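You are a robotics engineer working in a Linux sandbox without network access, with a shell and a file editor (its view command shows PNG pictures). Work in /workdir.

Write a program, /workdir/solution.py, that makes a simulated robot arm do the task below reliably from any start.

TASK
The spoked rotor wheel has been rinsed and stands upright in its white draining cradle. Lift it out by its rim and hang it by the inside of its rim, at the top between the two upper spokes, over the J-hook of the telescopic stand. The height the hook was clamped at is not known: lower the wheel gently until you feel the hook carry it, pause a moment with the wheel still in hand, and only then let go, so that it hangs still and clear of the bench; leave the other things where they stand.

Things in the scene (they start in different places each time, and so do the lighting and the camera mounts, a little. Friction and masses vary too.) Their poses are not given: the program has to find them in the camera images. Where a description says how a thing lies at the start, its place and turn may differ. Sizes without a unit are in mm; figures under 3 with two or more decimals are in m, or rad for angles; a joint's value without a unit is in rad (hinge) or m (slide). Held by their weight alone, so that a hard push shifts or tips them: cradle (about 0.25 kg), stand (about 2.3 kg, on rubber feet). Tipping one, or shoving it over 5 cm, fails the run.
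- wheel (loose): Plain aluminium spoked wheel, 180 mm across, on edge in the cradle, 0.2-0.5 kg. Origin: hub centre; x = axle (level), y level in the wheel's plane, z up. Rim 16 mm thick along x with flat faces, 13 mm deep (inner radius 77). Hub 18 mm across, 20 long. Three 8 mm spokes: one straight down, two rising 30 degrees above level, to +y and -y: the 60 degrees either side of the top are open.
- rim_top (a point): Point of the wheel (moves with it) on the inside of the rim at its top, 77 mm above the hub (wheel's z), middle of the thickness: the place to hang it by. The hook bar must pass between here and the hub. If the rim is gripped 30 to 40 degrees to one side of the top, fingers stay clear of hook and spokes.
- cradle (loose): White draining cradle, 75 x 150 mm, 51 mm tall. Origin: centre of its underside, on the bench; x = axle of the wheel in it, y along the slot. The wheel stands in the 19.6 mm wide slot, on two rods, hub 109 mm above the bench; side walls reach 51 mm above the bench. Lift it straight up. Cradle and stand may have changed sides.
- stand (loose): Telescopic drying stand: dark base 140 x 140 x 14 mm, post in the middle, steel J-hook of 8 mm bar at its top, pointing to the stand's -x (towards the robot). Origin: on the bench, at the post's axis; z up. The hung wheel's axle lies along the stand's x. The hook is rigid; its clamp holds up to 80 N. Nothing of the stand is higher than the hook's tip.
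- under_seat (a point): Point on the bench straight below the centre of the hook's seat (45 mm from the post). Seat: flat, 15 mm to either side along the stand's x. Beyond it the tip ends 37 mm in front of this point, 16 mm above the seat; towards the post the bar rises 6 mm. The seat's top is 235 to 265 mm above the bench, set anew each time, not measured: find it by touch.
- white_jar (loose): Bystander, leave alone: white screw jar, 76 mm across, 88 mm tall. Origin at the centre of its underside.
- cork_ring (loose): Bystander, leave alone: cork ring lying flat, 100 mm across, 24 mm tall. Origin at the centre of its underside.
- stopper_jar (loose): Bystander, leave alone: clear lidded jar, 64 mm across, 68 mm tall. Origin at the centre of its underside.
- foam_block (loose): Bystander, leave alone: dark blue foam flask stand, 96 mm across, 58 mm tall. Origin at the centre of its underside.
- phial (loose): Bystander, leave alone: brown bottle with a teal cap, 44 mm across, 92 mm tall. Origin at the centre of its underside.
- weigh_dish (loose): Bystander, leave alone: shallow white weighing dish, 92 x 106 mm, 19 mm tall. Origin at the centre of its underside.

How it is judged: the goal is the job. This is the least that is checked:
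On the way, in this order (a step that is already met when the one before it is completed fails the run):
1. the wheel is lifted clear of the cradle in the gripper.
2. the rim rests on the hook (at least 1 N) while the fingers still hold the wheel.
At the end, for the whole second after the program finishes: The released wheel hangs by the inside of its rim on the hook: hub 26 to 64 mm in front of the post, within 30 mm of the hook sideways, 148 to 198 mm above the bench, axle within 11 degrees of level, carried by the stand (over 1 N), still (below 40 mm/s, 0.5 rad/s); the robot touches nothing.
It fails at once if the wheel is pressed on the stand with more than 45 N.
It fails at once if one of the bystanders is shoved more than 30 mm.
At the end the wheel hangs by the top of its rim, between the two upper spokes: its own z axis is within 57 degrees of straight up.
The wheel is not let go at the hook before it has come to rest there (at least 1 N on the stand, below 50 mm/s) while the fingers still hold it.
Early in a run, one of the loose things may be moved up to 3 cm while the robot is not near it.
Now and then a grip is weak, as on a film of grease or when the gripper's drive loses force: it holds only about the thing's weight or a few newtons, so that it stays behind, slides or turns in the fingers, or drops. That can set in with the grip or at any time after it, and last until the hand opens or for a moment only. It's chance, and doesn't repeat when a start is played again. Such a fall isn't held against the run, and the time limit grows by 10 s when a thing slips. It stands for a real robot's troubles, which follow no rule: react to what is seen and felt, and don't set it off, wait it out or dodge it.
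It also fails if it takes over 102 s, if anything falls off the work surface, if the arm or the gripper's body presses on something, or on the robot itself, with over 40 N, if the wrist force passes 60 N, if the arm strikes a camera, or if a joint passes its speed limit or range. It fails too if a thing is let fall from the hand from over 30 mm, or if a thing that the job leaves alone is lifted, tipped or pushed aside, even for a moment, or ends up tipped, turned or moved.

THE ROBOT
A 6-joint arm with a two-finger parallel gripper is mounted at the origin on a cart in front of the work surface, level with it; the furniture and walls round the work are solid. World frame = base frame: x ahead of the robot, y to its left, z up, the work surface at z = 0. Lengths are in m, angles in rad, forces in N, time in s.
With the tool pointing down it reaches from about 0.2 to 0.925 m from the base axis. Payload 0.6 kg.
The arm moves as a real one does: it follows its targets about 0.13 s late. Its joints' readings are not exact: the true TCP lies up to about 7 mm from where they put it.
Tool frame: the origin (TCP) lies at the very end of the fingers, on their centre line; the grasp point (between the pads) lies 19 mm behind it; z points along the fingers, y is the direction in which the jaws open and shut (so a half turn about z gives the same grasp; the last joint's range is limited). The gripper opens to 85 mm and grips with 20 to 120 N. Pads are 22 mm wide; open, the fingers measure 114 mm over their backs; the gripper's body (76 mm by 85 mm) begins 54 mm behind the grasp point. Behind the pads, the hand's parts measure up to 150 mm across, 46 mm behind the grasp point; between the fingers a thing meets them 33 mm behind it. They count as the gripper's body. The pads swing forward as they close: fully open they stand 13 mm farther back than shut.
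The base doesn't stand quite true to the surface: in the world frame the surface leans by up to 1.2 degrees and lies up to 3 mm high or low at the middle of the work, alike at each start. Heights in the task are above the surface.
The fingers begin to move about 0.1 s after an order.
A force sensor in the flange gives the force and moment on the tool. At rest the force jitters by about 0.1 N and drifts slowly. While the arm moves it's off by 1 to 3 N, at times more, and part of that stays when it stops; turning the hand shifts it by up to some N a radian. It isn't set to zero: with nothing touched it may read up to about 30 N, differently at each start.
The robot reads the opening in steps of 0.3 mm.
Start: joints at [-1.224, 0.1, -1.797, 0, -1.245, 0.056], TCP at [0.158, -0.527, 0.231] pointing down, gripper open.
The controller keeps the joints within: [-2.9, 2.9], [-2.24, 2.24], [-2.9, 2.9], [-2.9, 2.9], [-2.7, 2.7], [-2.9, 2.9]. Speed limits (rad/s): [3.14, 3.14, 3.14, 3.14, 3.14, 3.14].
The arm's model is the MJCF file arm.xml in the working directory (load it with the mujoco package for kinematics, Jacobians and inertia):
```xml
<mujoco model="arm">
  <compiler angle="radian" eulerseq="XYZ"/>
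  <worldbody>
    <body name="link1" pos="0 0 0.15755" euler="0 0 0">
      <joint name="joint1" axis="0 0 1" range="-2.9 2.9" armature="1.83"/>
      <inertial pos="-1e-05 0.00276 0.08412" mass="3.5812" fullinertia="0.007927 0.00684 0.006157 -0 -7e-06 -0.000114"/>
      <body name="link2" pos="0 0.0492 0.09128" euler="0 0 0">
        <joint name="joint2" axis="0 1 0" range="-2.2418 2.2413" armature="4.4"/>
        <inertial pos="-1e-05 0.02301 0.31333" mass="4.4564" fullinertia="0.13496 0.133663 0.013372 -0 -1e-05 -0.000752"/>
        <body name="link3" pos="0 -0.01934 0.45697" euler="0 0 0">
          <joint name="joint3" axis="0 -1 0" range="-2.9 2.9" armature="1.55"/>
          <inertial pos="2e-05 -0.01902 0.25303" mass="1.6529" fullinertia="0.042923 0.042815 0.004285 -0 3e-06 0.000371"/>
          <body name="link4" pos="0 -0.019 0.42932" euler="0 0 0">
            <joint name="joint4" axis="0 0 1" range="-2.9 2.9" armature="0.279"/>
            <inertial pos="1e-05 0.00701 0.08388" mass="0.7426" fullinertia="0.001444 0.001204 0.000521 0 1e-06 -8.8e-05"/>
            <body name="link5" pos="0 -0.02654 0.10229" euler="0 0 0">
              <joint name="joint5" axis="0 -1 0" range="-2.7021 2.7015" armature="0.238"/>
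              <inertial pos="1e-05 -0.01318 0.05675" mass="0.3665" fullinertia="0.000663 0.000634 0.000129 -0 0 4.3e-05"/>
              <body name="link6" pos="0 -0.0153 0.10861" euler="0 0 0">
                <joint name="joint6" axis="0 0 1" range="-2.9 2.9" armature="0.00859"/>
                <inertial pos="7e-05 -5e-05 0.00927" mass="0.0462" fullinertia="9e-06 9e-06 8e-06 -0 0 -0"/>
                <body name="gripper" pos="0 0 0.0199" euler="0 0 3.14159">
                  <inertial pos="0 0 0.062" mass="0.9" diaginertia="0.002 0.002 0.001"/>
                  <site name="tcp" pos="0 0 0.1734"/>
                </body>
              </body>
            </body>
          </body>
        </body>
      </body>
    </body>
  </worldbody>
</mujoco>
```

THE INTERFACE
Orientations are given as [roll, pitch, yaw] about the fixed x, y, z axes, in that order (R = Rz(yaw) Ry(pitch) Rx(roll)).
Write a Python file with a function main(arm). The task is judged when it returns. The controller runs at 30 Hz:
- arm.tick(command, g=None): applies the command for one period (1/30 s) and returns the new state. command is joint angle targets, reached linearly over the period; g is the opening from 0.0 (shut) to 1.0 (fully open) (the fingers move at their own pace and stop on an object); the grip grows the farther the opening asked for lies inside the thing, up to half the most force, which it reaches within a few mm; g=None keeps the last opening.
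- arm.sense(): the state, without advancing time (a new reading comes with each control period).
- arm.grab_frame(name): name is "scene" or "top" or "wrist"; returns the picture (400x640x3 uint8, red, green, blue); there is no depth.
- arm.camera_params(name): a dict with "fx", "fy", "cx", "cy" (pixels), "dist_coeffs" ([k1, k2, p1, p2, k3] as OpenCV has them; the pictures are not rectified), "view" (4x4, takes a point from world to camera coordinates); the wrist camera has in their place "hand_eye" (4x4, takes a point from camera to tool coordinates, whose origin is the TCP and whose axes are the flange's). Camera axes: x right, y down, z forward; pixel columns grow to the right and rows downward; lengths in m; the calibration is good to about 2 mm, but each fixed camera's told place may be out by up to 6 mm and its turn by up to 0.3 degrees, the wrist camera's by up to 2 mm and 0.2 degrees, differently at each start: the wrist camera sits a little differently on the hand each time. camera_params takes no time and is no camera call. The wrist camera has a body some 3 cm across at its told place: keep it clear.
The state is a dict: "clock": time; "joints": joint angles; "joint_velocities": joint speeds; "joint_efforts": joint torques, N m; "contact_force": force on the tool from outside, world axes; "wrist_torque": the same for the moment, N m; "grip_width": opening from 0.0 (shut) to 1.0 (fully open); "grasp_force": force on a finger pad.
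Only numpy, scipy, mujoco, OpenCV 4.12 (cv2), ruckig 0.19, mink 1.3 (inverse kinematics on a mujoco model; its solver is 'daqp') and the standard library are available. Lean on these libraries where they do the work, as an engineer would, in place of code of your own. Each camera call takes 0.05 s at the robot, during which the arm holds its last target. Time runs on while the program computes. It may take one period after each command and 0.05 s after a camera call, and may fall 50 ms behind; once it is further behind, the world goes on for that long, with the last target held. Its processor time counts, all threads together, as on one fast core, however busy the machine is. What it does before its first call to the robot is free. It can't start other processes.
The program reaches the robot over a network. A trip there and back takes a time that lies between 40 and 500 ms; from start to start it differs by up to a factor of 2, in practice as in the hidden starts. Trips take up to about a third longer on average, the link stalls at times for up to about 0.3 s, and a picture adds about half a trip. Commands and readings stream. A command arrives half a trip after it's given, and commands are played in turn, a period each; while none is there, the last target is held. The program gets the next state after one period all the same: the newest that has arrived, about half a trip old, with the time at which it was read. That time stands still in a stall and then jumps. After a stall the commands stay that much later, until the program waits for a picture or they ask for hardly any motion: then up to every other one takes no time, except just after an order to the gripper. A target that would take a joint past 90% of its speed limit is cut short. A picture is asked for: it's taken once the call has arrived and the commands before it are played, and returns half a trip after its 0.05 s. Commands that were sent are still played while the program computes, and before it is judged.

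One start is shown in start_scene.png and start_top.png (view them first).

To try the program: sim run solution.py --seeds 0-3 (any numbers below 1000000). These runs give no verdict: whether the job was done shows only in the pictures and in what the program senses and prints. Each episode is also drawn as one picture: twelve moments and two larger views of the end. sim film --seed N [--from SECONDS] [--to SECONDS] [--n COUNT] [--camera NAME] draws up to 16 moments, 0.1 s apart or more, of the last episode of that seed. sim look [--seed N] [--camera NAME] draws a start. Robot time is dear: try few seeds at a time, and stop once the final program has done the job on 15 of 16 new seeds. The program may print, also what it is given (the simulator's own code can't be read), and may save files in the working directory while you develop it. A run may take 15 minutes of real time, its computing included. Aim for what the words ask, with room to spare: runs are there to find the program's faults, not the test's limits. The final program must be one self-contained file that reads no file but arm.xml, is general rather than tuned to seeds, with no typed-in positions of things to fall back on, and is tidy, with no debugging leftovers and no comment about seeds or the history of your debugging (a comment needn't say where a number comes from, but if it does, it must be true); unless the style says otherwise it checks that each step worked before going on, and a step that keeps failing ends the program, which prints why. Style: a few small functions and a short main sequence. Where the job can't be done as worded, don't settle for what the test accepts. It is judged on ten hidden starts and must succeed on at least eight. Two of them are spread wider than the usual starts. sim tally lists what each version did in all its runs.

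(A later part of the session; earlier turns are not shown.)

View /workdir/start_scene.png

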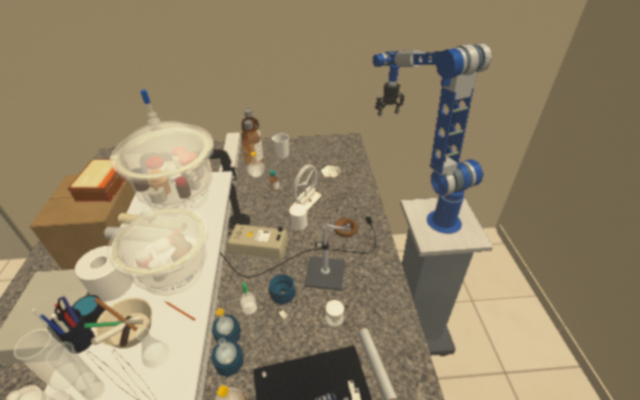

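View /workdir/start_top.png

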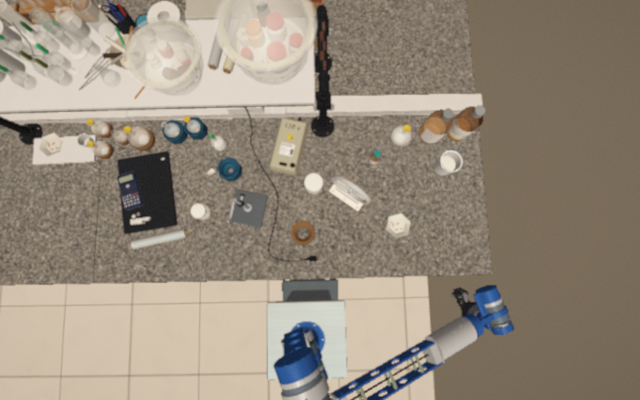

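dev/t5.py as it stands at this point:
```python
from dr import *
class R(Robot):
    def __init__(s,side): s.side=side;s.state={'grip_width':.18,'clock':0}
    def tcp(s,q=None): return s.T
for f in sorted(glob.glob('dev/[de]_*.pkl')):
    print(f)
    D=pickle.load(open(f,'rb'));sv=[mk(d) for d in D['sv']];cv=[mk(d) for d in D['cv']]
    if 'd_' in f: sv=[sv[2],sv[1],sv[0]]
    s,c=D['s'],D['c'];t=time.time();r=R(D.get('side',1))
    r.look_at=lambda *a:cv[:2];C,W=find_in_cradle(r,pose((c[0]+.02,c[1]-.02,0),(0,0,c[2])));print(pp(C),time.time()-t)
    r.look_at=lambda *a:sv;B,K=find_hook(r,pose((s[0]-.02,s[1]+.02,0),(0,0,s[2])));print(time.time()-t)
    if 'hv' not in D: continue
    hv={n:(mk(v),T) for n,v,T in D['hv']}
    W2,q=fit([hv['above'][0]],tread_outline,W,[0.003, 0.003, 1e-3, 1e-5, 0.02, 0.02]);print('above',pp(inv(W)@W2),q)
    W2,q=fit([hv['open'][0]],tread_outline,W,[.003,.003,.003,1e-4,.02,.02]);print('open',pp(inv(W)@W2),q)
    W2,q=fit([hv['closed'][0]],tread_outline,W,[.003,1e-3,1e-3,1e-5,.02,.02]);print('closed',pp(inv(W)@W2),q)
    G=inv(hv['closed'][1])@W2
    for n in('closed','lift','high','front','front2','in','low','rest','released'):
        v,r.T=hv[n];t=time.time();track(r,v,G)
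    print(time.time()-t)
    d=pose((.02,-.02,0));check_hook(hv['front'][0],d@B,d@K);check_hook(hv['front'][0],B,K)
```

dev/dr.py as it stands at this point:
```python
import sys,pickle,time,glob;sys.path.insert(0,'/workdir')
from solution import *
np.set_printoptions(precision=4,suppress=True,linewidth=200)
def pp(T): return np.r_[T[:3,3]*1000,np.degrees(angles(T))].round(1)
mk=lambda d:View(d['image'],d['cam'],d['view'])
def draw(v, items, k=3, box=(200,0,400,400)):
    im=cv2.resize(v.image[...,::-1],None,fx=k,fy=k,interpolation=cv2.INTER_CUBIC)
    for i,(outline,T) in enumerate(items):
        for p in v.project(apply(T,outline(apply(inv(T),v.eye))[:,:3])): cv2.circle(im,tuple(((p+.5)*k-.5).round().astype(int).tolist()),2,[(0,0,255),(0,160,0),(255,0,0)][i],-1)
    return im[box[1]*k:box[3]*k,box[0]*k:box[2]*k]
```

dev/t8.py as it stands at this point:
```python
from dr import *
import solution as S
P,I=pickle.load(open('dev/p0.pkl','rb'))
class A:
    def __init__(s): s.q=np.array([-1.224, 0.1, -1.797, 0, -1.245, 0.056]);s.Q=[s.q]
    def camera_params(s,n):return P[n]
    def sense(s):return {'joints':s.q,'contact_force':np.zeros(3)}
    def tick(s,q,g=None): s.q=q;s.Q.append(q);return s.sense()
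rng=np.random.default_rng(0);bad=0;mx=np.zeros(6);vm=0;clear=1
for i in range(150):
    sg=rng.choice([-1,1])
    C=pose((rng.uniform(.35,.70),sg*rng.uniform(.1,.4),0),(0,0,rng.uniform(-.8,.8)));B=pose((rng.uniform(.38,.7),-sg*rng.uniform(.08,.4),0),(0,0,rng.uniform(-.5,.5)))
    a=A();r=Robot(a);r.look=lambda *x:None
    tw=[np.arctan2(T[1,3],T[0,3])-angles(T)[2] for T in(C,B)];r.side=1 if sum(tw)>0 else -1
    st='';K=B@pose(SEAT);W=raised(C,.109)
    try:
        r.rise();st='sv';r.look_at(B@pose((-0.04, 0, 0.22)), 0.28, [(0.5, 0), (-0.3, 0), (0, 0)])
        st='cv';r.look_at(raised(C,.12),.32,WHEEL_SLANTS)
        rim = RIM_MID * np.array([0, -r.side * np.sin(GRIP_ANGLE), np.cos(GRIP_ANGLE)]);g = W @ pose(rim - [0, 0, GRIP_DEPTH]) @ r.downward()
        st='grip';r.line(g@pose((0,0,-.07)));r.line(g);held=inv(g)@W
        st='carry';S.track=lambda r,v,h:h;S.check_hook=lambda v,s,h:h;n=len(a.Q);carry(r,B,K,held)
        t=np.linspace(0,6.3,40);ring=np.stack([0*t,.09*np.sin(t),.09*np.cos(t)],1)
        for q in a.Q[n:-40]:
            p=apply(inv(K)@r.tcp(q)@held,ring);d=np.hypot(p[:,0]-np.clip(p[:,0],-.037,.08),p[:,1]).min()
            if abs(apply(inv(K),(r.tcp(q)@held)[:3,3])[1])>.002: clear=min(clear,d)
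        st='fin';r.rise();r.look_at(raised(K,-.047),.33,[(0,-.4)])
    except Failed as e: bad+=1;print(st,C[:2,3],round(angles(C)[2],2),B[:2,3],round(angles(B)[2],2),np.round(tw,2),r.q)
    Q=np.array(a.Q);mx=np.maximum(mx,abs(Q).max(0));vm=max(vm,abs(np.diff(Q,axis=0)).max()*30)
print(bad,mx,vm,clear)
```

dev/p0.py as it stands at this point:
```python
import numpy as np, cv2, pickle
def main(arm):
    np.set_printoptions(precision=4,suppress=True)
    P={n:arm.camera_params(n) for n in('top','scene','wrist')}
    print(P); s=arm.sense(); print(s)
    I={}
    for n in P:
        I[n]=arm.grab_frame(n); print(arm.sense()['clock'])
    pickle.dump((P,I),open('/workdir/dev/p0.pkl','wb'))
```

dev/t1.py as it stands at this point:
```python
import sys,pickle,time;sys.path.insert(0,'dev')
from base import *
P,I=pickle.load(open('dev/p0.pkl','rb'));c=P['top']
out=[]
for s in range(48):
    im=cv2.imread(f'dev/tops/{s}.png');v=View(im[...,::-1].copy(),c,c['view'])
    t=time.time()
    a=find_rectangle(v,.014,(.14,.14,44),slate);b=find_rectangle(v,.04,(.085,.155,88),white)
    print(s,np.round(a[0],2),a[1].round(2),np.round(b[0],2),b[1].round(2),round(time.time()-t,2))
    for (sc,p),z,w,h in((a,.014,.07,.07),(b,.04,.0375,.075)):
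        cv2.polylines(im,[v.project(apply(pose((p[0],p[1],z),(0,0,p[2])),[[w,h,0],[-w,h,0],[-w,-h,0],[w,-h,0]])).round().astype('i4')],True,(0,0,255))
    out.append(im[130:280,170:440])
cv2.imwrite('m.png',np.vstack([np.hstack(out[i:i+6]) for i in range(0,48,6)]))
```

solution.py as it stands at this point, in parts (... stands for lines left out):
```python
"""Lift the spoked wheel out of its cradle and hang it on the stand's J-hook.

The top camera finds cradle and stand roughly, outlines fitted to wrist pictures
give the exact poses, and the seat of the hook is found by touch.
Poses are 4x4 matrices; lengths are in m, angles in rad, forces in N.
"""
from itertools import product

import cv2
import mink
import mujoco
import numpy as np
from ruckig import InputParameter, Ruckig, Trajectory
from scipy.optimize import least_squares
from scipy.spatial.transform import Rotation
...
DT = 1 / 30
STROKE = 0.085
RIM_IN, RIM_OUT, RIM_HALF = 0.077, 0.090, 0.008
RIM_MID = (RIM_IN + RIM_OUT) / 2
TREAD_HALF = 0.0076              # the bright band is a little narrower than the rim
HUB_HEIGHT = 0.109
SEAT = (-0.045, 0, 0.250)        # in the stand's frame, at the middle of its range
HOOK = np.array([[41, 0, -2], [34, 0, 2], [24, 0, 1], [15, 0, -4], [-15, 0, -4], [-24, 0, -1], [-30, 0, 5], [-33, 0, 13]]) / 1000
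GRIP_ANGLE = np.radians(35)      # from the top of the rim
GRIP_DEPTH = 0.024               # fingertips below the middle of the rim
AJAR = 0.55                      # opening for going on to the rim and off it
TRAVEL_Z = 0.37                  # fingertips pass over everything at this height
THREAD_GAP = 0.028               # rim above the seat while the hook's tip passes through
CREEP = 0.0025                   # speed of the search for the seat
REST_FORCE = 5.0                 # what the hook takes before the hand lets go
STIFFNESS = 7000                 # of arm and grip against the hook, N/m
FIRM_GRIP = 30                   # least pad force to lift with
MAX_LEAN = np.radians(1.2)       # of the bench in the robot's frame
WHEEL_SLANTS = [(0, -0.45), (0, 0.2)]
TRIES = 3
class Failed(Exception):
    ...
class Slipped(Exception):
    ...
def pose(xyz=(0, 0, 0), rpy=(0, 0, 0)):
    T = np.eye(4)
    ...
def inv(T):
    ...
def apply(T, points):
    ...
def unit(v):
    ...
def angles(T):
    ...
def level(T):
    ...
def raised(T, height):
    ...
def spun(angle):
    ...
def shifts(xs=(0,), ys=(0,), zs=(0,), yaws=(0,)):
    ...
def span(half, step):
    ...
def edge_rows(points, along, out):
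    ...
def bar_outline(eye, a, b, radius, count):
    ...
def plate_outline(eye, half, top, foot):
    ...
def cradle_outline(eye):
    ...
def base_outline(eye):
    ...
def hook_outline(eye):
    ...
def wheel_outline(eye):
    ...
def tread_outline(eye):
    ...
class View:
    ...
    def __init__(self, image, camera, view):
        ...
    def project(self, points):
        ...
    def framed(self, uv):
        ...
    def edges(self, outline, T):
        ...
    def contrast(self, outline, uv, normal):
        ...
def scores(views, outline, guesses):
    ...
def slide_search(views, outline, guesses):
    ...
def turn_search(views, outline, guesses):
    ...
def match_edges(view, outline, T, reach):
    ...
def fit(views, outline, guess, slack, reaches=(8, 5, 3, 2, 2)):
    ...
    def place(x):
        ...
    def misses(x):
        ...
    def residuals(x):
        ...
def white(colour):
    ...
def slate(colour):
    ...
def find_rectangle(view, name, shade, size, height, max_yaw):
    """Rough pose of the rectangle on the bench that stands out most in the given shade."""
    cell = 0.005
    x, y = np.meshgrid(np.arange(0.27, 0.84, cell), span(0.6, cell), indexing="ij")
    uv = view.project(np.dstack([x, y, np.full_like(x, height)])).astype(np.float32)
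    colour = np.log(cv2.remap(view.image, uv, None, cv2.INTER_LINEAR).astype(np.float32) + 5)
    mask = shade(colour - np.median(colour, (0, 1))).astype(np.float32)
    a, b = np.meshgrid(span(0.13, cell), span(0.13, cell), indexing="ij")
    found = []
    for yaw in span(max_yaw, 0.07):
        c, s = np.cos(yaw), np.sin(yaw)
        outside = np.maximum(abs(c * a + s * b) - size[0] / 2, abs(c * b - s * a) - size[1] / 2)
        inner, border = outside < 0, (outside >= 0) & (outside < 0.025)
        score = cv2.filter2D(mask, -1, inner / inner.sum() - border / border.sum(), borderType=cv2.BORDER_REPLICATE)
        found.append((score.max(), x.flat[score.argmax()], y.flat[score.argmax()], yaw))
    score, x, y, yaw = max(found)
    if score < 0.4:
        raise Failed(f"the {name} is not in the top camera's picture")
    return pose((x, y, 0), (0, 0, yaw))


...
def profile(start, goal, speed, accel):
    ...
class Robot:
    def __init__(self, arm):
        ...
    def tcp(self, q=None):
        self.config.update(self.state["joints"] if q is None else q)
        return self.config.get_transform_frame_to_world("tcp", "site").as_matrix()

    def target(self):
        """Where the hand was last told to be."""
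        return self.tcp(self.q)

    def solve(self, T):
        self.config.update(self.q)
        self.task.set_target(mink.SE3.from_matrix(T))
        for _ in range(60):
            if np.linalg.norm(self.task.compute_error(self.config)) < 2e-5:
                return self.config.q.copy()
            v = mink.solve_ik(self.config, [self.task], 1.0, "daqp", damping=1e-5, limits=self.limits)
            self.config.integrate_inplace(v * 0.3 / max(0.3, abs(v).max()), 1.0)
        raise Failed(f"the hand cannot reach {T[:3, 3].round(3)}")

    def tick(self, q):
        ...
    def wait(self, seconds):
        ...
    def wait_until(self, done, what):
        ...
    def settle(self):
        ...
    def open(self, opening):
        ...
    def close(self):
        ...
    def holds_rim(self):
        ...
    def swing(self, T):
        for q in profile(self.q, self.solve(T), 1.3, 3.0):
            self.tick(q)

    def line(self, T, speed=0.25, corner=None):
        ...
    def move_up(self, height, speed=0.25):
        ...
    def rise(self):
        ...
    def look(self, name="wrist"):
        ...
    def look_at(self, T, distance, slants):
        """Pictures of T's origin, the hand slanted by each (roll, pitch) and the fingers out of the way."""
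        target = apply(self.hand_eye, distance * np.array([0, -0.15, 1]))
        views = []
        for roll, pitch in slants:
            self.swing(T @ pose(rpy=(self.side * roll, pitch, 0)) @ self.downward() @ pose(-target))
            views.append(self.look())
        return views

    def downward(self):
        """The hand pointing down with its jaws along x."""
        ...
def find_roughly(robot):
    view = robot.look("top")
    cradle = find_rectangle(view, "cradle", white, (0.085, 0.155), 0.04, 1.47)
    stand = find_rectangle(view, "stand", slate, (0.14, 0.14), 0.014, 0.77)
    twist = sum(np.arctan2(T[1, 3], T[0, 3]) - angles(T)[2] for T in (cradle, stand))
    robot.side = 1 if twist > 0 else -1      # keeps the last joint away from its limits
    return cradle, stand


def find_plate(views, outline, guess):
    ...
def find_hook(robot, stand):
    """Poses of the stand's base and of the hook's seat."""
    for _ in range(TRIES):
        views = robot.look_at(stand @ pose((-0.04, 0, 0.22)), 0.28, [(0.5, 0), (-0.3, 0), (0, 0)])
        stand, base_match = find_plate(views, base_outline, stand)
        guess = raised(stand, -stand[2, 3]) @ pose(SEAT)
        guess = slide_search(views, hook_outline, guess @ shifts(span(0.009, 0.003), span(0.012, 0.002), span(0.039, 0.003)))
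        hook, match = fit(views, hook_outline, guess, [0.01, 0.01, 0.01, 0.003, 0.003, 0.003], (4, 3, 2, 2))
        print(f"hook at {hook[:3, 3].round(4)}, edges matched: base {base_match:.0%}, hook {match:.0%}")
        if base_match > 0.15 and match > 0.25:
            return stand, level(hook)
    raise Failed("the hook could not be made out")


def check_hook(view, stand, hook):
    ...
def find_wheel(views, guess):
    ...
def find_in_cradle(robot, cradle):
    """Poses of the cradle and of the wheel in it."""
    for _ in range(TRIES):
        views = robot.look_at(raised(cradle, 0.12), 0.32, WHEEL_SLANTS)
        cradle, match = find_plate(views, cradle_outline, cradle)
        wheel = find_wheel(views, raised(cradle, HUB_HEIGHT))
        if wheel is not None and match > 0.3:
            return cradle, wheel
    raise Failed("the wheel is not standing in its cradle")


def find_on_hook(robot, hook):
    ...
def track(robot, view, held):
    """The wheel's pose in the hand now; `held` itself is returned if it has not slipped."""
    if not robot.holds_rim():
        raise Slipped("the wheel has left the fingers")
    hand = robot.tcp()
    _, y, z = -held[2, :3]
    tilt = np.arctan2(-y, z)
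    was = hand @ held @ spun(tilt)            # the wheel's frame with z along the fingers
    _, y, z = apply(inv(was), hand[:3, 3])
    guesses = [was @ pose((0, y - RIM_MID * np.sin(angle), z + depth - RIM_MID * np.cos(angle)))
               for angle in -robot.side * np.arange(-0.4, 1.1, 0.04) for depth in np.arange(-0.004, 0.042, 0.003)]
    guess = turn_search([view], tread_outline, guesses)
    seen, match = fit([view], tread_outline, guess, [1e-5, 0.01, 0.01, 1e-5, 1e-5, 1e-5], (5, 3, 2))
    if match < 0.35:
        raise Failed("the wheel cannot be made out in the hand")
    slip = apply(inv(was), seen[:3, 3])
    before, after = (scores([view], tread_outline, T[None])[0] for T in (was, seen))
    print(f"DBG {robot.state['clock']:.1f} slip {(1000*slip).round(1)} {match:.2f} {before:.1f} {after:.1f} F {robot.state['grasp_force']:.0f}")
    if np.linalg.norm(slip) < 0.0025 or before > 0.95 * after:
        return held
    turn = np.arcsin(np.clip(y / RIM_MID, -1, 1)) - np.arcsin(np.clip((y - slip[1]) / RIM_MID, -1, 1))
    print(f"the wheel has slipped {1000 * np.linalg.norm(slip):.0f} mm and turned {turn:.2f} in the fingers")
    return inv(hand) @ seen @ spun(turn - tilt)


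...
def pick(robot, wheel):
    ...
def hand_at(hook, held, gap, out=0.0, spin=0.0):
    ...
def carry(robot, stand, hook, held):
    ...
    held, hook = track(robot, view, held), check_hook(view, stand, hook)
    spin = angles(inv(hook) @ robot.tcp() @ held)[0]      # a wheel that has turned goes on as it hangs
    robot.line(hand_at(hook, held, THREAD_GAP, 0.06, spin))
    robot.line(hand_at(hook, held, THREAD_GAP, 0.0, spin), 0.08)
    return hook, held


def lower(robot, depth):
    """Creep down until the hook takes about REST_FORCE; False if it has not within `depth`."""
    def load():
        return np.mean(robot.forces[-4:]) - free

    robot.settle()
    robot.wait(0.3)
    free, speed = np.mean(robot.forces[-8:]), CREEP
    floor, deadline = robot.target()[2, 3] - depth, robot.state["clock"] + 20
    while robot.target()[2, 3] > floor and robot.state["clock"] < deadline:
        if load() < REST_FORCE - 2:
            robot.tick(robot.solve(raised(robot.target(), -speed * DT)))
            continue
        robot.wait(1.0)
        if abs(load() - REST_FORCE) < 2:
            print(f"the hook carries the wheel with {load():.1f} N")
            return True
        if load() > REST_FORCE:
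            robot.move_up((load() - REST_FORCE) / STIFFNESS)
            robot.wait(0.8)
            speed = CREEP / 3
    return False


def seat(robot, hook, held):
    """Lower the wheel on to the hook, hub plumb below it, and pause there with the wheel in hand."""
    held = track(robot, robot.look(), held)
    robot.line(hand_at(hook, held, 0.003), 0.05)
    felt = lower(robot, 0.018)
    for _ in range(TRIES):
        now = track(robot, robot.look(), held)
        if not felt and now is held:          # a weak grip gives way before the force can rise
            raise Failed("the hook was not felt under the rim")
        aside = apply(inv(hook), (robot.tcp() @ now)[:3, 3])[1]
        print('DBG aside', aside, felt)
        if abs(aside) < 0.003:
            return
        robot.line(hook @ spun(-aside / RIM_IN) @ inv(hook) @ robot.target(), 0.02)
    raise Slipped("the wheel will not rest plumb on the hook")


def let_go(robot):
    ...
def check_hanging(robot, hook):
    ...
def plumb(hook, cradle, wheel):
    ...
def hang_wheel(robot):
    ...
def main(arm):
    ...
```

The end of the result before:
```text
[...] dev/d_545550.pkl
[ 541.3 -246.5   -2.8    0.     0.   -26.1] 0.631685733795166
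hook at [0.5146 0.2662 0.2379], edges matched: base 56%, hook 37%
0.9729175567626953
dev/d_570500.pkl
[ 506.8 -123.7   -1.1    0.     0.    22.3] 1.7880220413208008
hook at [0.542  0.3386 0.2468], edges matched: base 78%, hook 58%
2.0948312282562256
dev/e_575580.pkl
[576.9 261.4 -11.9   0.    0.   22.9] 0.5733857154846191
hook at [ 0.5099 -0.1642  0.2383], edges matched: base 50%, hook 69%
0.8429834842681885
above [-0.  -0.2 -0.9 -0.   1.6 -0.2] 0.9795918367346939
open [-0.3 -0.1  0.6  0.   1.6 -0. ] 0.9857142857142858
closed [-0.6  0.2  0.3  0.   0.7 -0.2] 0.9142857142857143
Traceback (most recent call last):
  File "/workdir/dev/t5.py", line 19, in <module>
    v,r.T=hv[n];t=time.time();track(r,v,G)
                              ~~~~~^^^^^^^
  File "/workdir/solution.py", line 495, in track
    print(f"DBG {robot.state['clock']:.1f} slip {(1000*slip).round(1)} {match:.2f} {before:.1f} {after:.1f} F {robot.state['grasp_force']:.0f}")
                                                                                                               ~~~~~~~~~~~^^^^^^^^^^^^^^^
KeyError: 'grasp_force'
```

```bash
cd /workdir; python - <<'E'
s=open('solution.py').read()
s=s.replace('''    def solve(self, T):
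        self.config.update(self.q)
''','''    def solve(self, T, seed=None):
        self.config.update(self.q if seed is None else seed)
''')
s=s.replace('''        for q in profile(self.q, self.solve(T), 1.3, 3.0):
''','''        """Move in joint space to T, elbow up and wrist unwound."""
        bearing = np.arctan2(T[1, 3], T[0, 3])
        seed = np.array([bearing, 0.1, -1.7, 0, -1.4, np.clip(bearing - angles(T)[2], -2.8, 2.8)])
        for q in profile(self.q, self.solve(T, seed), 1.3, 3.0):
''')
s=s.replace('''        for roll, pitch in slants:
            self.swing(T @ pose(rpy=(self.side * roll, pitch, 0)) @ self.downward() @ pose(-target))
            views.append(self.look())
''','''        for roll, pitch in slants:
            for share in (1.0, 0.7, 0.4, 0.0):      # less slant where the arm cannot reach
                with suppress(Failed):
                    self.swing(T @ pose(rpy=(share * self.side * roll, share * pitch, 0)) @ self.downward() @ pose(-target))
                    break
            views.append(self.look())
''')
s=s.replace("from itertools","from contextlib import suppress\nfrom itertools")
s=s.replace("for T in (cradle, stand))","for T in (cradle, stand @ pose((-0.15, 0, 0))))")
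open('solution.py','w').write(s)
E
sed -i 's/for T in(C,B)\]/for T in(C,B@pose((-.15,0,0)))]/; s/range(150)/range(300)/' dev/t8.py; sed -i "s/'clock':0}/'clock':0,'grasp_force':60}/" dev/t5.py;  python dev/t8.py; python dev/t5.py | grep -v '^wheel at'
```

```text
carry [ 0.4042 -0.3975] 0.67 [0.4727 0.3406] -0.41 [-1.45  1.28] [ 0.9336  0.0673 -1.7612 -0.     -1.3132  2.8947]
grip [0.3604 0.3103] -0.63 [ 0.3956 -0.2899] 0.47 [ 1.34 -1.41] [ 0.7082  0.034  -1.8287  0.0762 -1.2974  2.8849]
2 [1.2994 0.9501 2.4522 0.5185 2.038  2.8947] 1.9973123391909375 0.02175736332391972
dev/d_500600.pkl
[598.5 265.  -11.5   0.    0.    3.6] 1.0941693782806396
hook at [ 0.482  -0.2214  0.2366], edges matched: base 77%, hook 48%
1.371147632598877
dev/d_545550.pkl
[ 541.3 -246.5   -2.8    0.     0.   -26.1] 0.4449729919433594
hook at [0.5146 0.2662 0.2379], edges matched: base 56%, hook 37%
0.7039206027984619
dev/d_570500.pkl
[ 506.8 -123.7   -1.1    0.     0.    22.3] 0.4722287654876709
hook at [0.542  0.3386 0.2468], edges matched: base 78%, hook 58%
0.7391154766082764
dev/e_575580.pkl
[576.9 261.4 -11.9   0.    0.   22.9] 1.2357897758483887
hook at [ 0.5099 -0.1642  0.2383], edges matched: base 50%, hook 69%
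1.5396690368652344
above [-0.  -0.2 -0.9 -0.   1.6 -0.2] 0.9795918367346939
open [-0.3 -0.1  0.6  0.   1.6 -0. ] 0.9857142857142858
closed [-0.6  0.2  0.3  0.   0.7 -0.2] 0.9142857142857143
DBG 0.0 slip [-0. -0.  0.] 0.90 65.4 65.3 F 60
DBG 0.0 slip [-0.   0.1 -0.1] 0.91 65.3 65.3 F 60
DBG 0.0 slip [-0.   0.1 -0.1] 0.90 65.6 65.6 F 60
DBG 0.0 slip [-0.   0.4 -0.1] 0.90 65.7 65.6 F 60
DBG 0.0 slip [-0.   0.1 -0.1] 0.90 65.3 65.3 F 60
DBG 0.0 slip [-0.   0.1 -0.1] 0.90 65.0 65.0 F 60
DBG 0.0 slip [-0.   0.1 -0.1] 0.90 65.3 65.3 F 60
DBG 0.0 slip [-0.  -0.6  0.3] 0.94 65.2 65.5 F 60
DBG 0.0 slip [ 0.  -4.1  6.7] 0.66 -3.2 59.0 F 60
the wheel has slipped 8 mm and turned -0.06 in the fingers
0.34881067276000977
the stand has been moved by 30 mm
dev/e_585425.pkl
[ 425.4 -284.5   -0.2    0.     0.   -33.6] 0.7046363353729248
hook at [0.5645 0.2583 0.2473], edges matched: base 55%, hook 68%
1.008361577987671
above [ 1.2  0.2  1.  -0.  -0.2 -0. ] 0.8571428571428571
open [ 1.3 -0.5  1.9  0.   0.   0. ] 0.9714285714285714
closed [-0.2 -0.7  1.3  0.   0.   0.1] 0.9428571428571428
DBG 0.0 slip [0. 0. 0.] 0.94 66.6 66.6 F 60
DBG 0.0 slip [ 0.  -0.8 -0.5] 0.93 65.8 66.0 F 60
DBG 0.0 slip [ 0.  -0.5 -0.6] 0.93 66.6 66.6 F 60
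DBG 0.0 slip [ 0.  -0.8 -0.4] 0.91 65.5 65.9 F 60
DBG 0.0 slip [ 0.  -0.7 -0.3] 0.93 66.0 66.1 F 60
DBG 0.0 slip [ 0.  -0.8 -0.4] 0.91 64.6 65.2 F 60
DBG 0.0 slip [ 0.  -0.8 -0.4] 0.91 65.0 65.5 F 60
DBG 0.0 slip [0.  0.6 0.7] 0.94 65.3 66.1 F 60
DBG 0.0 slip [ 0.  -1.8 -0.1] 0.69 51.0 59.5 F 60
0.3387293815612793
the stand has been moved by 29 mm
dev/e_615530.pkl
[ 537.  -230.1   -2.5    0.     0.    -9.6] 0.7316508293151855
hook at [0.5939 0.2318 0.2529], edges matched: base 47%, hook 55%
1.1271610260009766
above [-0.9 -0.  -0.7  0.   1.3  0.1] 0.9489795918367347
open [-0.7 -0.1 -0.3 -0.   1.1  0.2] 1.0
closed [-0.6 -0.2 -0.2 -0.   0.8 -0.1] 0.9142857142857143
DBG 0.0 slip [-0. -0.  0.] 0.91 65.2 65.2 F 60
DBG 0.0 slip [0. 0. 0.] 0.91 65.0 65.0 F 60
DBG 0.0 slip [0.  0.  0.1] 0.90 64.6 64.6 F 60
DBG 0.0 slip [0.  0.1 0.2] 0.90 65.5 65.5 F 60
DBG 0.0 slip [ 0.  -0.   0.1] 0.91 65.5 65.5 F 60
DBG 0.0 slip [-0.   3.5  1.4] 0.60 48.6 53.7 F 60
the wheel has slipped 4 mm and turned 0.05 in the fingers
DBG 0.0 slip [ 0.  -0.2  0.1] 0.73 48.7 48.8 F 60
DBG 0.0 slip [-0.   0.8  0.5] 0.73 49.3 55.8 F 60
DBG 0.0 slip [ 0.  -1.9  3.9] 0.71 13.4 44.0 F 60
the wheel has slipped 4 mm and turned -0.03 in the fingers
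0.40686678886413574
the stand has been moved by 28 mm
```

```bash
cd /workdir; sed -i 's/before > 0.95 \* after/before > 0.85 * after/' solution.py
cat > dev/inj.py <<'E'

# ---- dev fault injection: PHASE, DELAY, DUR, GAP
_tick=Rec.tick
F={'t0':None,'on':False,'done':False}
def tick(s,q,g=None):
    now=len(s.log)/30
    if g is not None and g>0.3 and F['on']: F['on']=False;F['done']=True
    if F['t0']=='arm': F['t0']=now+DELAY
    if F['t0'] is not None and not F['done']:
        if not F['on'] and now>=F['t0']: F['on']=True;g=GAP/85;print('INJ on',s.log[-1][2]['clock'])
        elif F['on'] and now>F['t0']+DUR: F['on']=False;F['done']=True;g=0.;print('INJ off')
    return _tick(s,q,g)
Rec.tick=tick
def wrap(f):
    def w(*a,**k):
        if F['t0'] is None: F['t0']='arm'
        return f(*a,**k)
    return w
if PHASE=='lift':
    _mu=Robot.move_up
    Robot.move_up=lambda s,h,speed=.25:(wrap(_mu) if h==.02 else _mu)(s,h,speed)
else: globals()[PHASE]=wrap(globals()[PHASE])
E
mk(){ (cat solution.py dev/rec.py; echo "PHASE,DELAY,DUR,GAP=$2"; cat dev/inj.py) > dev/i_$1.py; }
mk a "'carry',1.5,99,15.5"; mk b "'lift',0,99,15.8"
sim run dev/i_a.py --seeds 13; sim run dev/i_b.py --seeds 14
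```

```text
seed 13: ran (46.39 s, 3.39 s of it while the program computed)
  peaks (forces smoothed over 0.04 s; joint_speed as a share of its limit): {'wrist_N': 5.86, 'joint_speed': 0.42}
  printed:
    hook at [0.4945 0.2356 0.2397], edges matched: base 50%, hook 65%
    wheel at [ 0.4556 -0.1346  0.104 ], turned -0.06, edges matched: 56%
    DBG 20.1 slip [-0.  -0.5 -0.5] 0.90 64.5 64.6 F 59
    INJ on 21.85
    DBG 24.7 slip [-0.  -0.9 -0.6] 0.93 65.4 65.8 F 22
    DBG 27.6 slip [ 0.  -0.8 -0.6] 0.93 65.9 66.2 F 22
    the hook carries the wheel with 5.2 N
    DBG 37.8 slip [ 0.  -0.4 -0.3] 0.93 66.4 66.5 F 22
    DBG aside -1.9850018021516647e-05 True
    wheel at [0.4952 0.2313 0.154 ], turned 0.02, edges matched: 91%
    wheel at [0.495  0.2316 0.1547], turned 0.02, edges matched: 91%
    wheel at [0.4951 0.2315 0.1543], turned 0.02, edges matched: 91%
    done: the wheel hangs still on the hook
    /workdir/dev/r_24408130.pkl
seed 13 drawn, picture: /workdir/pics/film_14_13.png
1 run
seed 14: ran (66.86 s, 5.17 s of it while the program computed)
  peaks (forces smoothed over 0.04 s; joint_speed as a share of its limit): {'wrist_N': 9.74, 'joint_speed': 0.39}
  printed:
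    hook at [ 0.6434 -0.182   0.2586], edges matched: base 48%, hook 49%
    wheel at [0.6301 0.2848 0.0943], turned 0.04, edges matched: 48%
    INJ on 19.9167
    DBG 22.3 slip [ -0.  -18.9 -10.3] 0.62 17.8 63.7 F 6
    the wheel has slipped 22 mm and turned -0.26 in the fingers
    trying again: the grip is too weak to lift the wheel
    wheel at [0.6306 0.2852 0.0935], turned -0.46, edges matched: 46%
    DBG 37.2 slip [-0.  -0.3 -0.2] 0.93 62.1 62.3 F 59
    DBG 41.7 slip [-0.  -0.3 -0.3] 0.93 64.2 64.5 F 59
    DBG 45.0 slip [-0.  -0.4 -0.3] 0.94 64.9 65.1 F 59
    the hook carries the wheel with 6.1 N
    DBG 57.7 slip [-0.   0.1 -0.2] 0.94 63.7 63.8 F 60
    DBG aside 0.00012729502891889455 True
    wheel at [ 0.6435 -0.1828  0.1732], turned -0.12, edges matched: 80%
    wheel at [ 0.6441 -0.1834  0.1731], turned -0.13, edges matched: 81%
    wheel at [ 0.6441 -0.1835  0.1731], turned -0.13, edges matched: 78%
    done: the wheel hangs still on the hook
    /workdir/dev/r_24619766.pkl
seed 14 drawn, picture: /workdir/pics/film_15_14.png
1 run
```

```bash
cd /workdir; mk(){ (cat solution.py dev/rec.py; echo "PHASE,DELAY,DUR,GAP=$2"; cat dev/inj.py) > dev/i_$1.py; }
mk a "'carry',1.5,99,15.8"; mk c "'carry',1.5,.7,15.87"; mk d "'seat',0.2,99,22"; mk e "'lower',1,99,15.83"
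sim run dev/i_a.py --seeds 13; sim run dev/i_c.py --seeds 15;  sim run dev/i_d.py --seeds 16;  sim run dev/i_e.py --seeds 17
```

```text
seed 13: ran (56.15 s, 4.38 s of it while the program computed)
  peaks (forces smoothed over 0.04 s; joint_speed as a share of its limit): {'wrist_N': 4.83, 'joint_speed': 0.42}
  printed:
    hook at [0.4945 0.2356 0.2397], edges matched: base 50%, hook 65%
    wheel at [ 0.4555 -0.1345  0.1038], turned -0.08, edges matched: 55%
    DBG 19.8 slip [ 0.  -0.7 -0.6] 0.91 65.2 65.4 F 59
    INJ on 21.5083
    DBG 24.4 slip [  0.  -60.6 -17.9] 0.50 10.4 53.9 F 5
    the wheel has slipped 63 mm and turned -0.76 in the fingers
    DBG 27.5 slip [ 0.   1.8 -0.2] 0.55 54.4 55.8 F 5
    DBG 39.9 slip [ 0.  21.9 -1.6] 0.52 17.5 70.0 F 6
    the wheel has slipped 22 mm and turned 0.26 in the fingers
    DBG aside 0.017207299526261044 False
    DBG 43.2 slip [ 0.  18.4 -1.2] 0.52 15.6 56.4 F 5
    the wheel has slipped 18 mm and turned 0.22 in the fingers
    DBG aside -0.0036758235785298576 False
    DBG 44.9 slip [ 0.  18.3 -1.3] 0.51 17.1 55.2 F 5
    the wheel has slipped 18 mm and turned 0.22 in the fingers
    DBG aside 0.00015471357662305563 False
    wheel at [0.495  0.2296 0.1541], turned 0.06, edges matched: 87%
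    wheel at [0.4957 0.2326 0.1537], turned 0.10, edges matched: 90%
    wheel at [0.4951 0.2306 0.1539], turned 0.07, edges matched: 89%
    wheel at [0.4953 0.2307 0.1538], turned 0.07, edges matched: 89%
    wheel at [0.4952 0.2316 0.1543], turned 0.08, edges matched: 89%
    done: the wheel hangs still on the hook
    /workdir/dev/r_24767761.pkl
seed 13 drawn, picture: /workdir/pics/film_16_13.png
1 run
seed 15: ran (62.61 s, 4.63 s of it while the program computed)
  peaks (forces smoothed over 0.04 s; joint_speed as a share of its limit): {'wrist_N': 6.1, 'joint_speed': 0.41}
  printed:
    hook at [ 0.4595 -0.3045  0.2656], edges matched: base 0%, hook 6%
    hook at [ 0.4594 -0.3042  0.265 ], edges matched: base 50%, hook 79%
    wheel at [0.559  0.3043 0.0953], turned 0.03, edges matched: 55%
    DBG 27.2 slip [-0.   0.2 -0.2] 0.89 62.7 62.7 F 60
    INJ on 28.9667
    INJ off
    DBG 32.5 slip [  0.   48.2 -21.1] 0.37 8.4 42.5 F 62
    the wheel has slipped 53 mm and turned 0.62 in the fingers
    DBG 35.7 slip [ 0.  0. -0.] 0.39 40.4 40.3 F 62
    the hook carries the wheel with 5.5 N
    DBG 51.1 slip [0.  4.  4.3] 0.36 41.6 45.8 F 62
    DBG aside 5.393429906908054e-06 True
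    wheel at [ 0.4626 -0.3015  0.1809], turned -0.01, edges matched: 87%
    wheel at [ 0.4624 -0.3046  0.1807], turned -0.05, edges matched: 89%
    wheel at [ 0.4626 -0.3024  0.1808], turned -0.02, edges matched: 86%
    wheel at [ 0.4625 -0.3037  0.1809], turned -0.04, edges matched: 88%
    wheel at [ 0.4624 -0.3033  0.1813], turned -0.03, edges matched: 86%
    done: the wheel hangs still on the hook
    /workdir/dev/r_24936694.pkl
seed 15 drawn, picture: /workdir/pics/film_17_15.png
1 run
seed 16: ran (66.81 s, 4.9 s of it while the program computed)
  peaks (forces smoothed over 0.04 s; joint_speed as a share of its limit): {'wrist_N': 7.04, 'joint_speed': 0.42}
  printed:
    hook at [0.3925 0.2486 0.24  ], edges matched: base 47%, hook 76%
    wheel at [ 0.6139 -0.2979  0.1034], turned -0.04, edges matched: 62%
    DBG 21.6 slip [ 0.  -0.2 -0.2] 0.91 63.4 63.5 F 59
    DBG 27.1 slip [-0.  -0.2 -0.1] 0.66 42.2 42.2 F 59
    INJ on 29.6417
    trying again: the wheel has left the fingers
    wheel at [0.39   0.246  0.1589], turned 0.01, edges matched: 74%
    DBG 43.7 slip [ 0.  -0.2 -0.3] 0.90 62.4 62.5 F 62
    DBG 45.0 slip [ 0.  -0.2 -0.3] 0.90 62.5 62.6 F 62
    the hook carries the wheel with 5.5 N
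    DBG 57.8 slip [0.  0.2 0. ] 0.90 62.8 62.9 F 63
    DBG aside 3.751583230104938e-05 True
    wheel at [0.3939 0.2451 0.1524], turned -0.02, edges matched: 81%
    wheel at [0.3937 0.245  0.1532], turned -0.02, edges matched: 81%
    wheel at [0.3939 0.2452 0.1529], turned -0.02, edges matched: 81%
    done: the wheel hangs still on the hook
    /workdir/dev/r_25120781.pkl
seed 16 drawn, picture: /workdir/pics/film_18_16.png
1 run
seed 17: ran (41.78 s, 3.77 s of it while the program computed)
  peaks (forces smoothed over 0.04 s; joint_speed as a share of its limit): {'wrist_N': 3.76, 'joint_speed': 0.4}
  printed:
    hook at [ 0.5274 -0.214   0.2589], edges matched: base 58%, hook 70%
    wheel at [0.582  0.2698 0.0939], turned -0.01, edges matched: 62%
    DBG 20.0 slip [ 0.  -0.4 -0.3] 0.91 63.3 63.3 F 59
    DBG 24.4 slip [ 0.  -0.3 -0.3] 0.91 62.3 62.3 F 59
    DBG 27.3 slip [ 0.  -0.8 -0.3] 0.77 54.2 54.9 F 59
    INJ on 29.25
    the hook carries the wheel with 5.0 N
    DBG 31.7 slip [ 0.  -3.7 -2.2] 0.82 43.0 56.2 F 5
    the wheel has slipped 4 mm and turned -0.05 in the fingers
    DBG aside -0.003588218384873554 True
    DBG 33.2 slip [ 0.  -3.1 -1.9] 0.82 46.1 55.2 F 5
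    the wheel has slipped 4 mm and turned -0.04 in the fingers
    DBG aside 0.0005772541244736251 True
    wheel at [ 0.5282 -0.2156  0.1738], turned -0.03, edges matched: 88%
    wheel at [ 0.5284 -0.2159  0.174 ], turned -0.03, edges matched: 88%
    wheel at [ 0.5285 -0.2159  0.174 ], turned -0.04, edges matched: 88%
    done: the wheel hangs still on the hook
    /workdir/dev/r_25236189.pkl
seed 17 drawn, picture: /workdir/pics/film_19_17.png
1 run
```

```bash
cd /workdir; cat > dev/t9.py <<'E'
from dr import *
import solution as S
ims=[]
for f,idx in(('dev/r_24767761.pkl',(9,10,11,13)),('dev/r_24936694.pkl',(12,13,14))):
    log,pics=pickle.load(open(f,'rb'));print([(i,round(p[0],1)) for i,p in enumerate(pics)])
    ims+=[draw(mk(pics[i][1]),[],k=2,box=(190,0,370,400)) for i in idx]
cv2.imwrite('m.png',np.hstack(ims))
m=mujoco.MjModel.from_xml_path('arm.xml');c=mink.Configuration(m)
def z(q): c.update(q);return c.get_transform_frame_to_world('tcp','site').translation()[2]*1000
for f,a,b in(('dev/r_24936694.pkl',37,51),('dev/r_25120781.pkl',46,58)):
  log,pics=pickle.load(open(f,'rb'))
  print(' | '.join('%.1f %.1f %.1f'%(s['clock'],z(q),s['contact_force'][2]) for q,g,s in log[::12] if a<s['clock']<b))
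E
python dev/t9.py
```

View /workdir/m.png

View /workdir/pics/film_16_13.png

```text
[(0, 0.7), (1, 4.7), (2, 6.6), (3, 8.1), (4, 11.0), (5, 12.8), (6, 15.7), (7, 18.3), (8, 19.8), (9, 24.4), (10, 27.5), (11, 39.9), (12, 43.2), (13, 44.9), (14, 49.9), (15, 51.2), (16, 52.2), (17, 53.3), (18, 54.4)]
[(0, 0.7), (1, 4.9), (2, 7.2), (3, 8.8), (4, 11.2), (5, 13.3), (6, 14.9), (7, 17.8), (8, 19.8), (9, 23.0), (10, 25.7), (11, 27.2), (12, 32.5), (13, 35.7), (14, 51.1), (15, 56.1), (16, 57.3), (17, 58.4), (18, 59.6), (19, 60.8)]
37.3 266.3 6.4 | 37.7 259.0 6.2 | 38.1 251.7 7.1 | 38.5 244.5 6.3 | 38.9 243.8 5.6 | 39.3 243.8 5.2 | 39.7 243.8 5.5 | 40.1 242.9 5.6 | 40.5 241.9 5.3 | 40.9 240.9 6.0 | 41.3 239.9 8.0 | 41.7 239.6 12.6 | 42.1 239.6 13.6 | 42.5 239.9 13.6 | 42.9 240.0 13.5 | 43.3 240.0 13.4 | 43.7 240.0 13.8 | 44.1 240.0 13.3 | 44.5 240.4 13.6 | 44.9 240.4 13.3 | 45.3 240.4 13.2 | 45.7 240.4 13.0 | 46.1 240.4 13.3 | 46.5 240.8 13.3 | 46.9 240.8 13.3 | 47.3 240.8 13.1 | 47.7 240.8 13.1 | 48.1 240.8 13.1 | 48.5 241.2 12.8 | 48.9 241.2 12.7 | 49.3 241.2 11.7 | 49.7 241.2 11.2 | 50.1 241.2 11.1 | 50.5 241.2 10.9
46.1 210.9 8.6 | 46.5 210.9 9.3 | 46.9 209.9 9.1 | 47.3 208.9 9.4 | 47.7 207.9 8.9 | 48.1 206.9 9.2 | 48.5 205.9 9.7 | 48.9 204.9 9.7 | 49.3 203.9 9.5 | 49.7 202.9 11.1 | 50.1 202.3 15.6 | 50.5 202.3 18.6 | 50.9 202.3 18.4 | 51.2 202.9 18.1 | 51.7 202.9 18.4 | 52.1 202.9 18.2 | 52.5 202.9 18.5 | 52.9 202.9 18.4 | 53.3 203.5 18.4 | 53.7 203.5 17.7 | 54.1 203.5 17.9 | 54.5 203.5 17.8 | 54.9 203.5 17.9 | 55.3 204.0 17.8 | 55.7 204.0 16.6 | 56.0 204.0 15.6 | 56.5 204.0 14.6 | 56.9 204.0 14.7
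```

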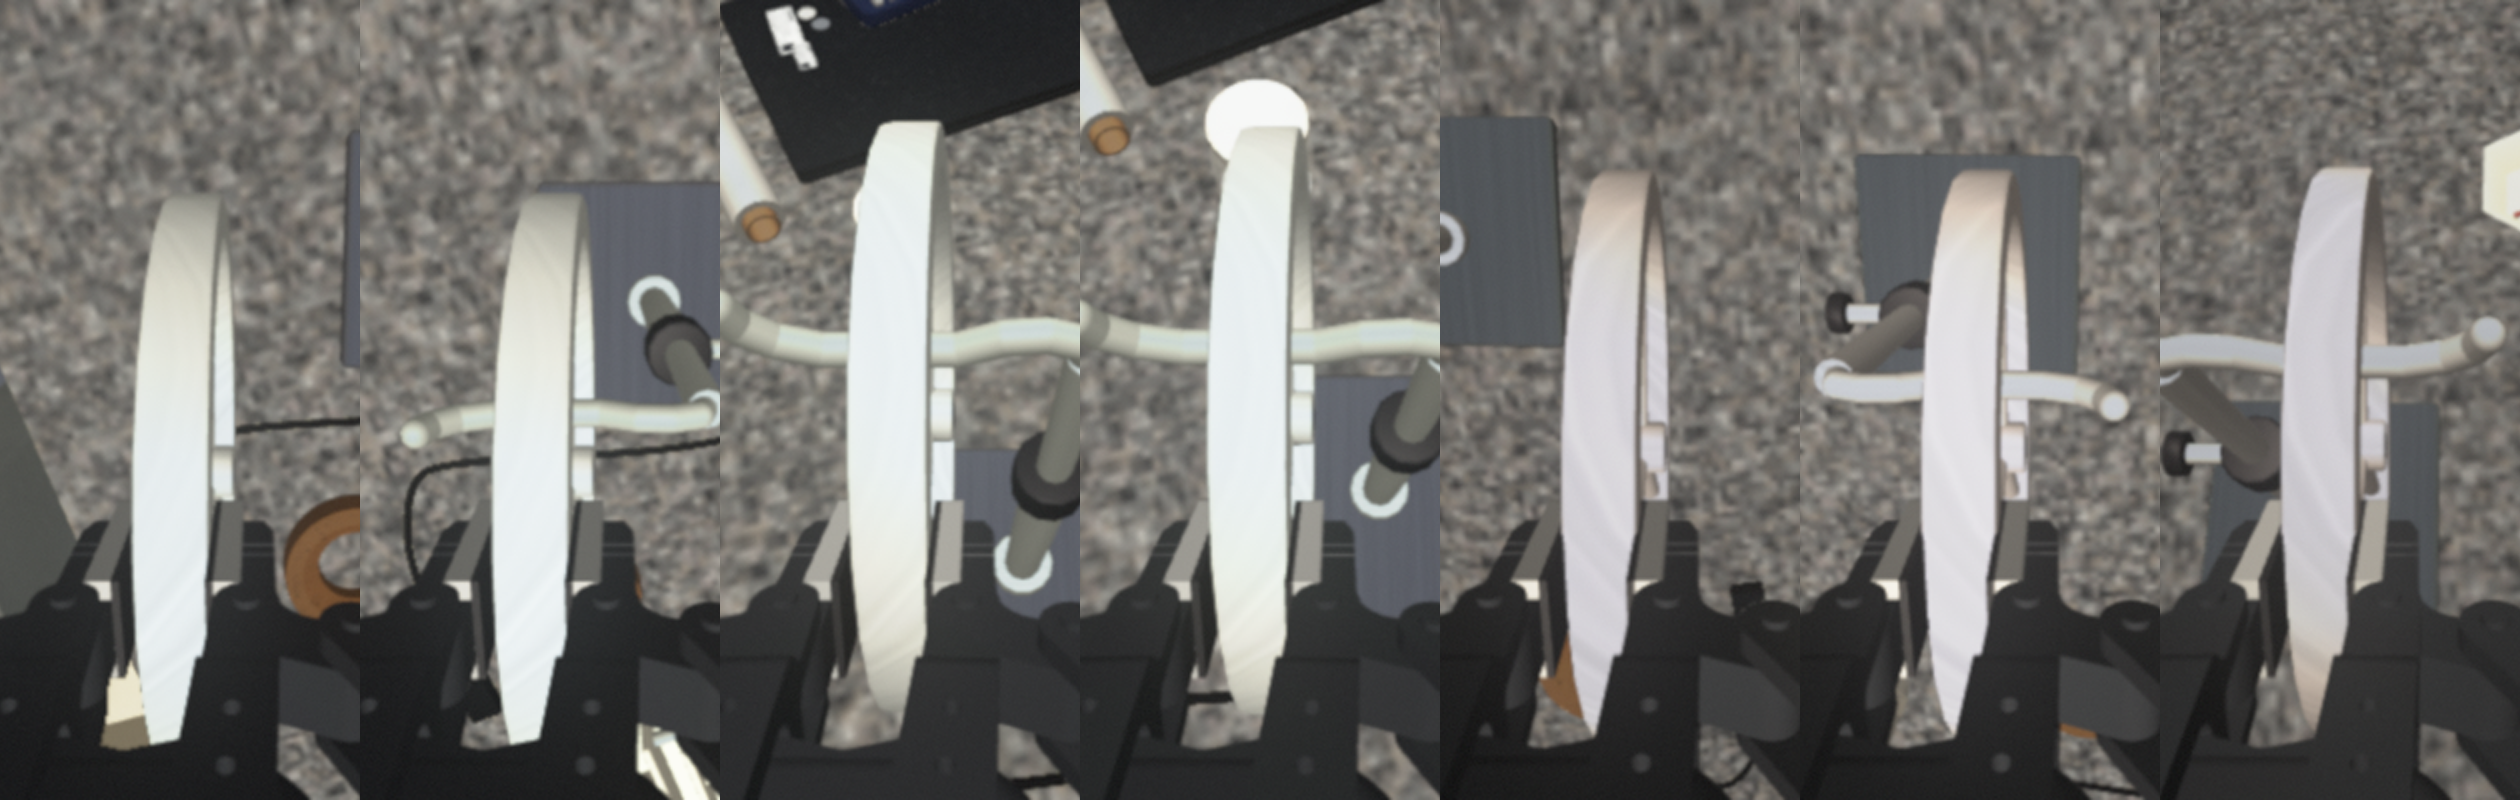

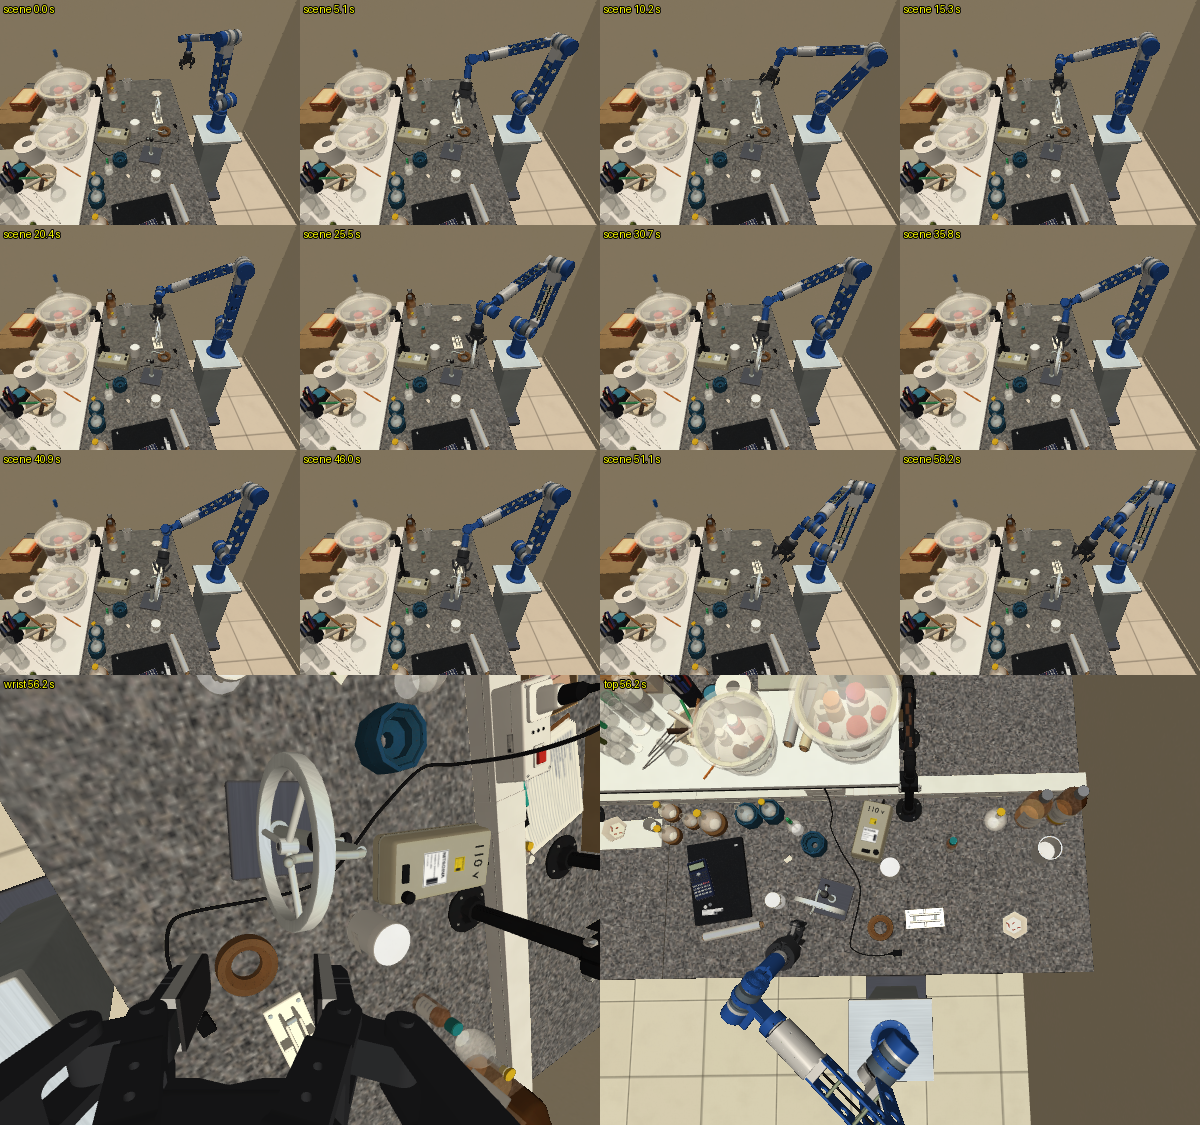

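```bash
cd /workdir; python - <<'E'
s=open('solution.py').read()
a=s.index("def lower(");b=s.index("def seat(")
s=s[:a]+'''def lower(robot, depth):
    """Creep down until the hook carries the wheel; False if it does not within `depth`."""
    def load():
        return np.mean(robot.forces[-4:]) - free

    robot.settle()
    robot.wait(0.3)
    free, (least, most) = np.mean(robot.forces[-8:]), REST_FORCE
    floor, deadline = robot.target()[2, 3] - depth, robot.state["clock"] + 25
    while robot.target()[2, 3] > floor and robot.state["clock"] < deadline:
        if load() < least:
            robot.tick(robot.solve(raised(robot.target(), -CREEP * DT)))
            continue
        robot.wait(1.0)
        if least <= load() <= most:
            print(f"the hook carries the wheel with {load():.1f} N")
            return True
        if load() > most:
            robot.move_up(0.001)
            robot.wait(0.5)
    return False


'''+s[b:]
import re
s=re.sub(r"CREEP = .*\nREST_FORCE = .*\nSTIFFNESS = .*\n","CREEP = 0.0016                   # speed of the search for the seat\nREST_FORCE = (3.5, 10.0)         # load on the hook that counts as carrying the wheel\n",s)
s=s.replace("hand_at(hook, held, 0.003), 0.05)\n    felt = lower(robot, 0.018)","hand_at(hook, held, 0.002), 0.05)\n    felt = lower(robot, 0.016)")
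s=s.replace('''    if match < 0.35:
        raise Failed("the wheel cannot''','''    if match < 0.22:
        raise Failed("the wheel cannot''')
s=s.replace('''    for _ in range(TRIES):
        views = robot.look_at(stand @ pose((-0.04, 0, 0.22)), 0.28, [(0.5, 0), (-0.3, 0), (0, 0)])''','''    for attempt in range(TRIES):
        slants = [(roll - 0.1 * attempt, 0) for roll in (0.5, -0.3, 0)]
        views = robot.look_at(stand @ pose((-0.04, 0, 0.22)), 0.28, slants)''')
s="\n".join(l for l in s.split("\n") if "DBG" not in l)
open('solution.py','w').write(s)
E
for s in $(seq 48 95); do f=$(sim look --seed $s --camera top | awk '{print $2}'); mv $f dev/tops/$s.png; done
cat > dev/t10.py <<'E'
from dr import *
import solution as S,inspect
src=inspect.getsource(find_rectangle).replace("found.append((score.max(), x.flat[score.argmax()], y.flat[score.argmax()], yaw))","found.append(score)")
src=src[:src.index("    score, x, y, yaw = max")]+"    return np.max(found,0),x,y\n"
exec(src)
P,I=pickle.load(open('dev/p0.pkl','rb'));c=P['top'];R=[]
for s in range(96):
    v=View(cv2.imread(f'dev/tops/{s}.png')[...,::-1].copy(),c,c['view']);r=[s]
    for a in(("cradle", white, (0.085, 0.155), 0.04, 1.47),("stand", slate, (0.14, 0.14), 0.014, 0.77)):
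        sc,x,y=find_rectangle(v,*a);i=sc.argmax();m=sc*(np.hypot(x-x.flat[i],y-y.flat[i])>.1);j=m.argmax()
        r+=[sc.max(),x.flat[i],y.flat[i],m.max(),x.flat[j],y.flat[j]]
    R.append(r)
R=np.array(R);np.set_printoptions(precision=2)
print(R[np.argsort(R[:,1]-R[:,4])[:8]][:,:7]);print(R[np.argsort(R[:,7]-R[:,10])[:5]][:,[0,7,8,9,10,11,12]])
E
python dev/t10.py
```

```text
[[38.    0.57  0.6   0.24  0.52  0.41 -0.47]
 [15.    0.78  0.54  0.28  0.72  0.28 -0.54]
 [11.    0.64  0.49  0.32  0.55  0.75  0.06]
 [73.    0.67  0.6   0.31  0.54  0.76  0.08]
 [50.    0.65  0.51  0.22  0.51  0.76  0.06]
 [31.    0.71  0.63 -0.26  0.55  0.29 -0.28]
 [18.    0.71  0.49  0.26  0.55  0.75  0.05]
 [19.    0.79  0.55 -0.23  0.63  0.28 -0.44]]
[[93.    0.81  0.58 -0.26  0.56  0.67  0.6 ]
 [15.    0.79  0.45 -0.34  0.48  0.69  0.6 ]
 [90.    0.78  0.5  -0.26  0.42  0.71  0.31]
 [68.    0.76  0.57 -0.16  0.39  0.84  0.46]
 [34.    0.79  0.46 -0.11  0.42  0.72  0.3 ]]
```

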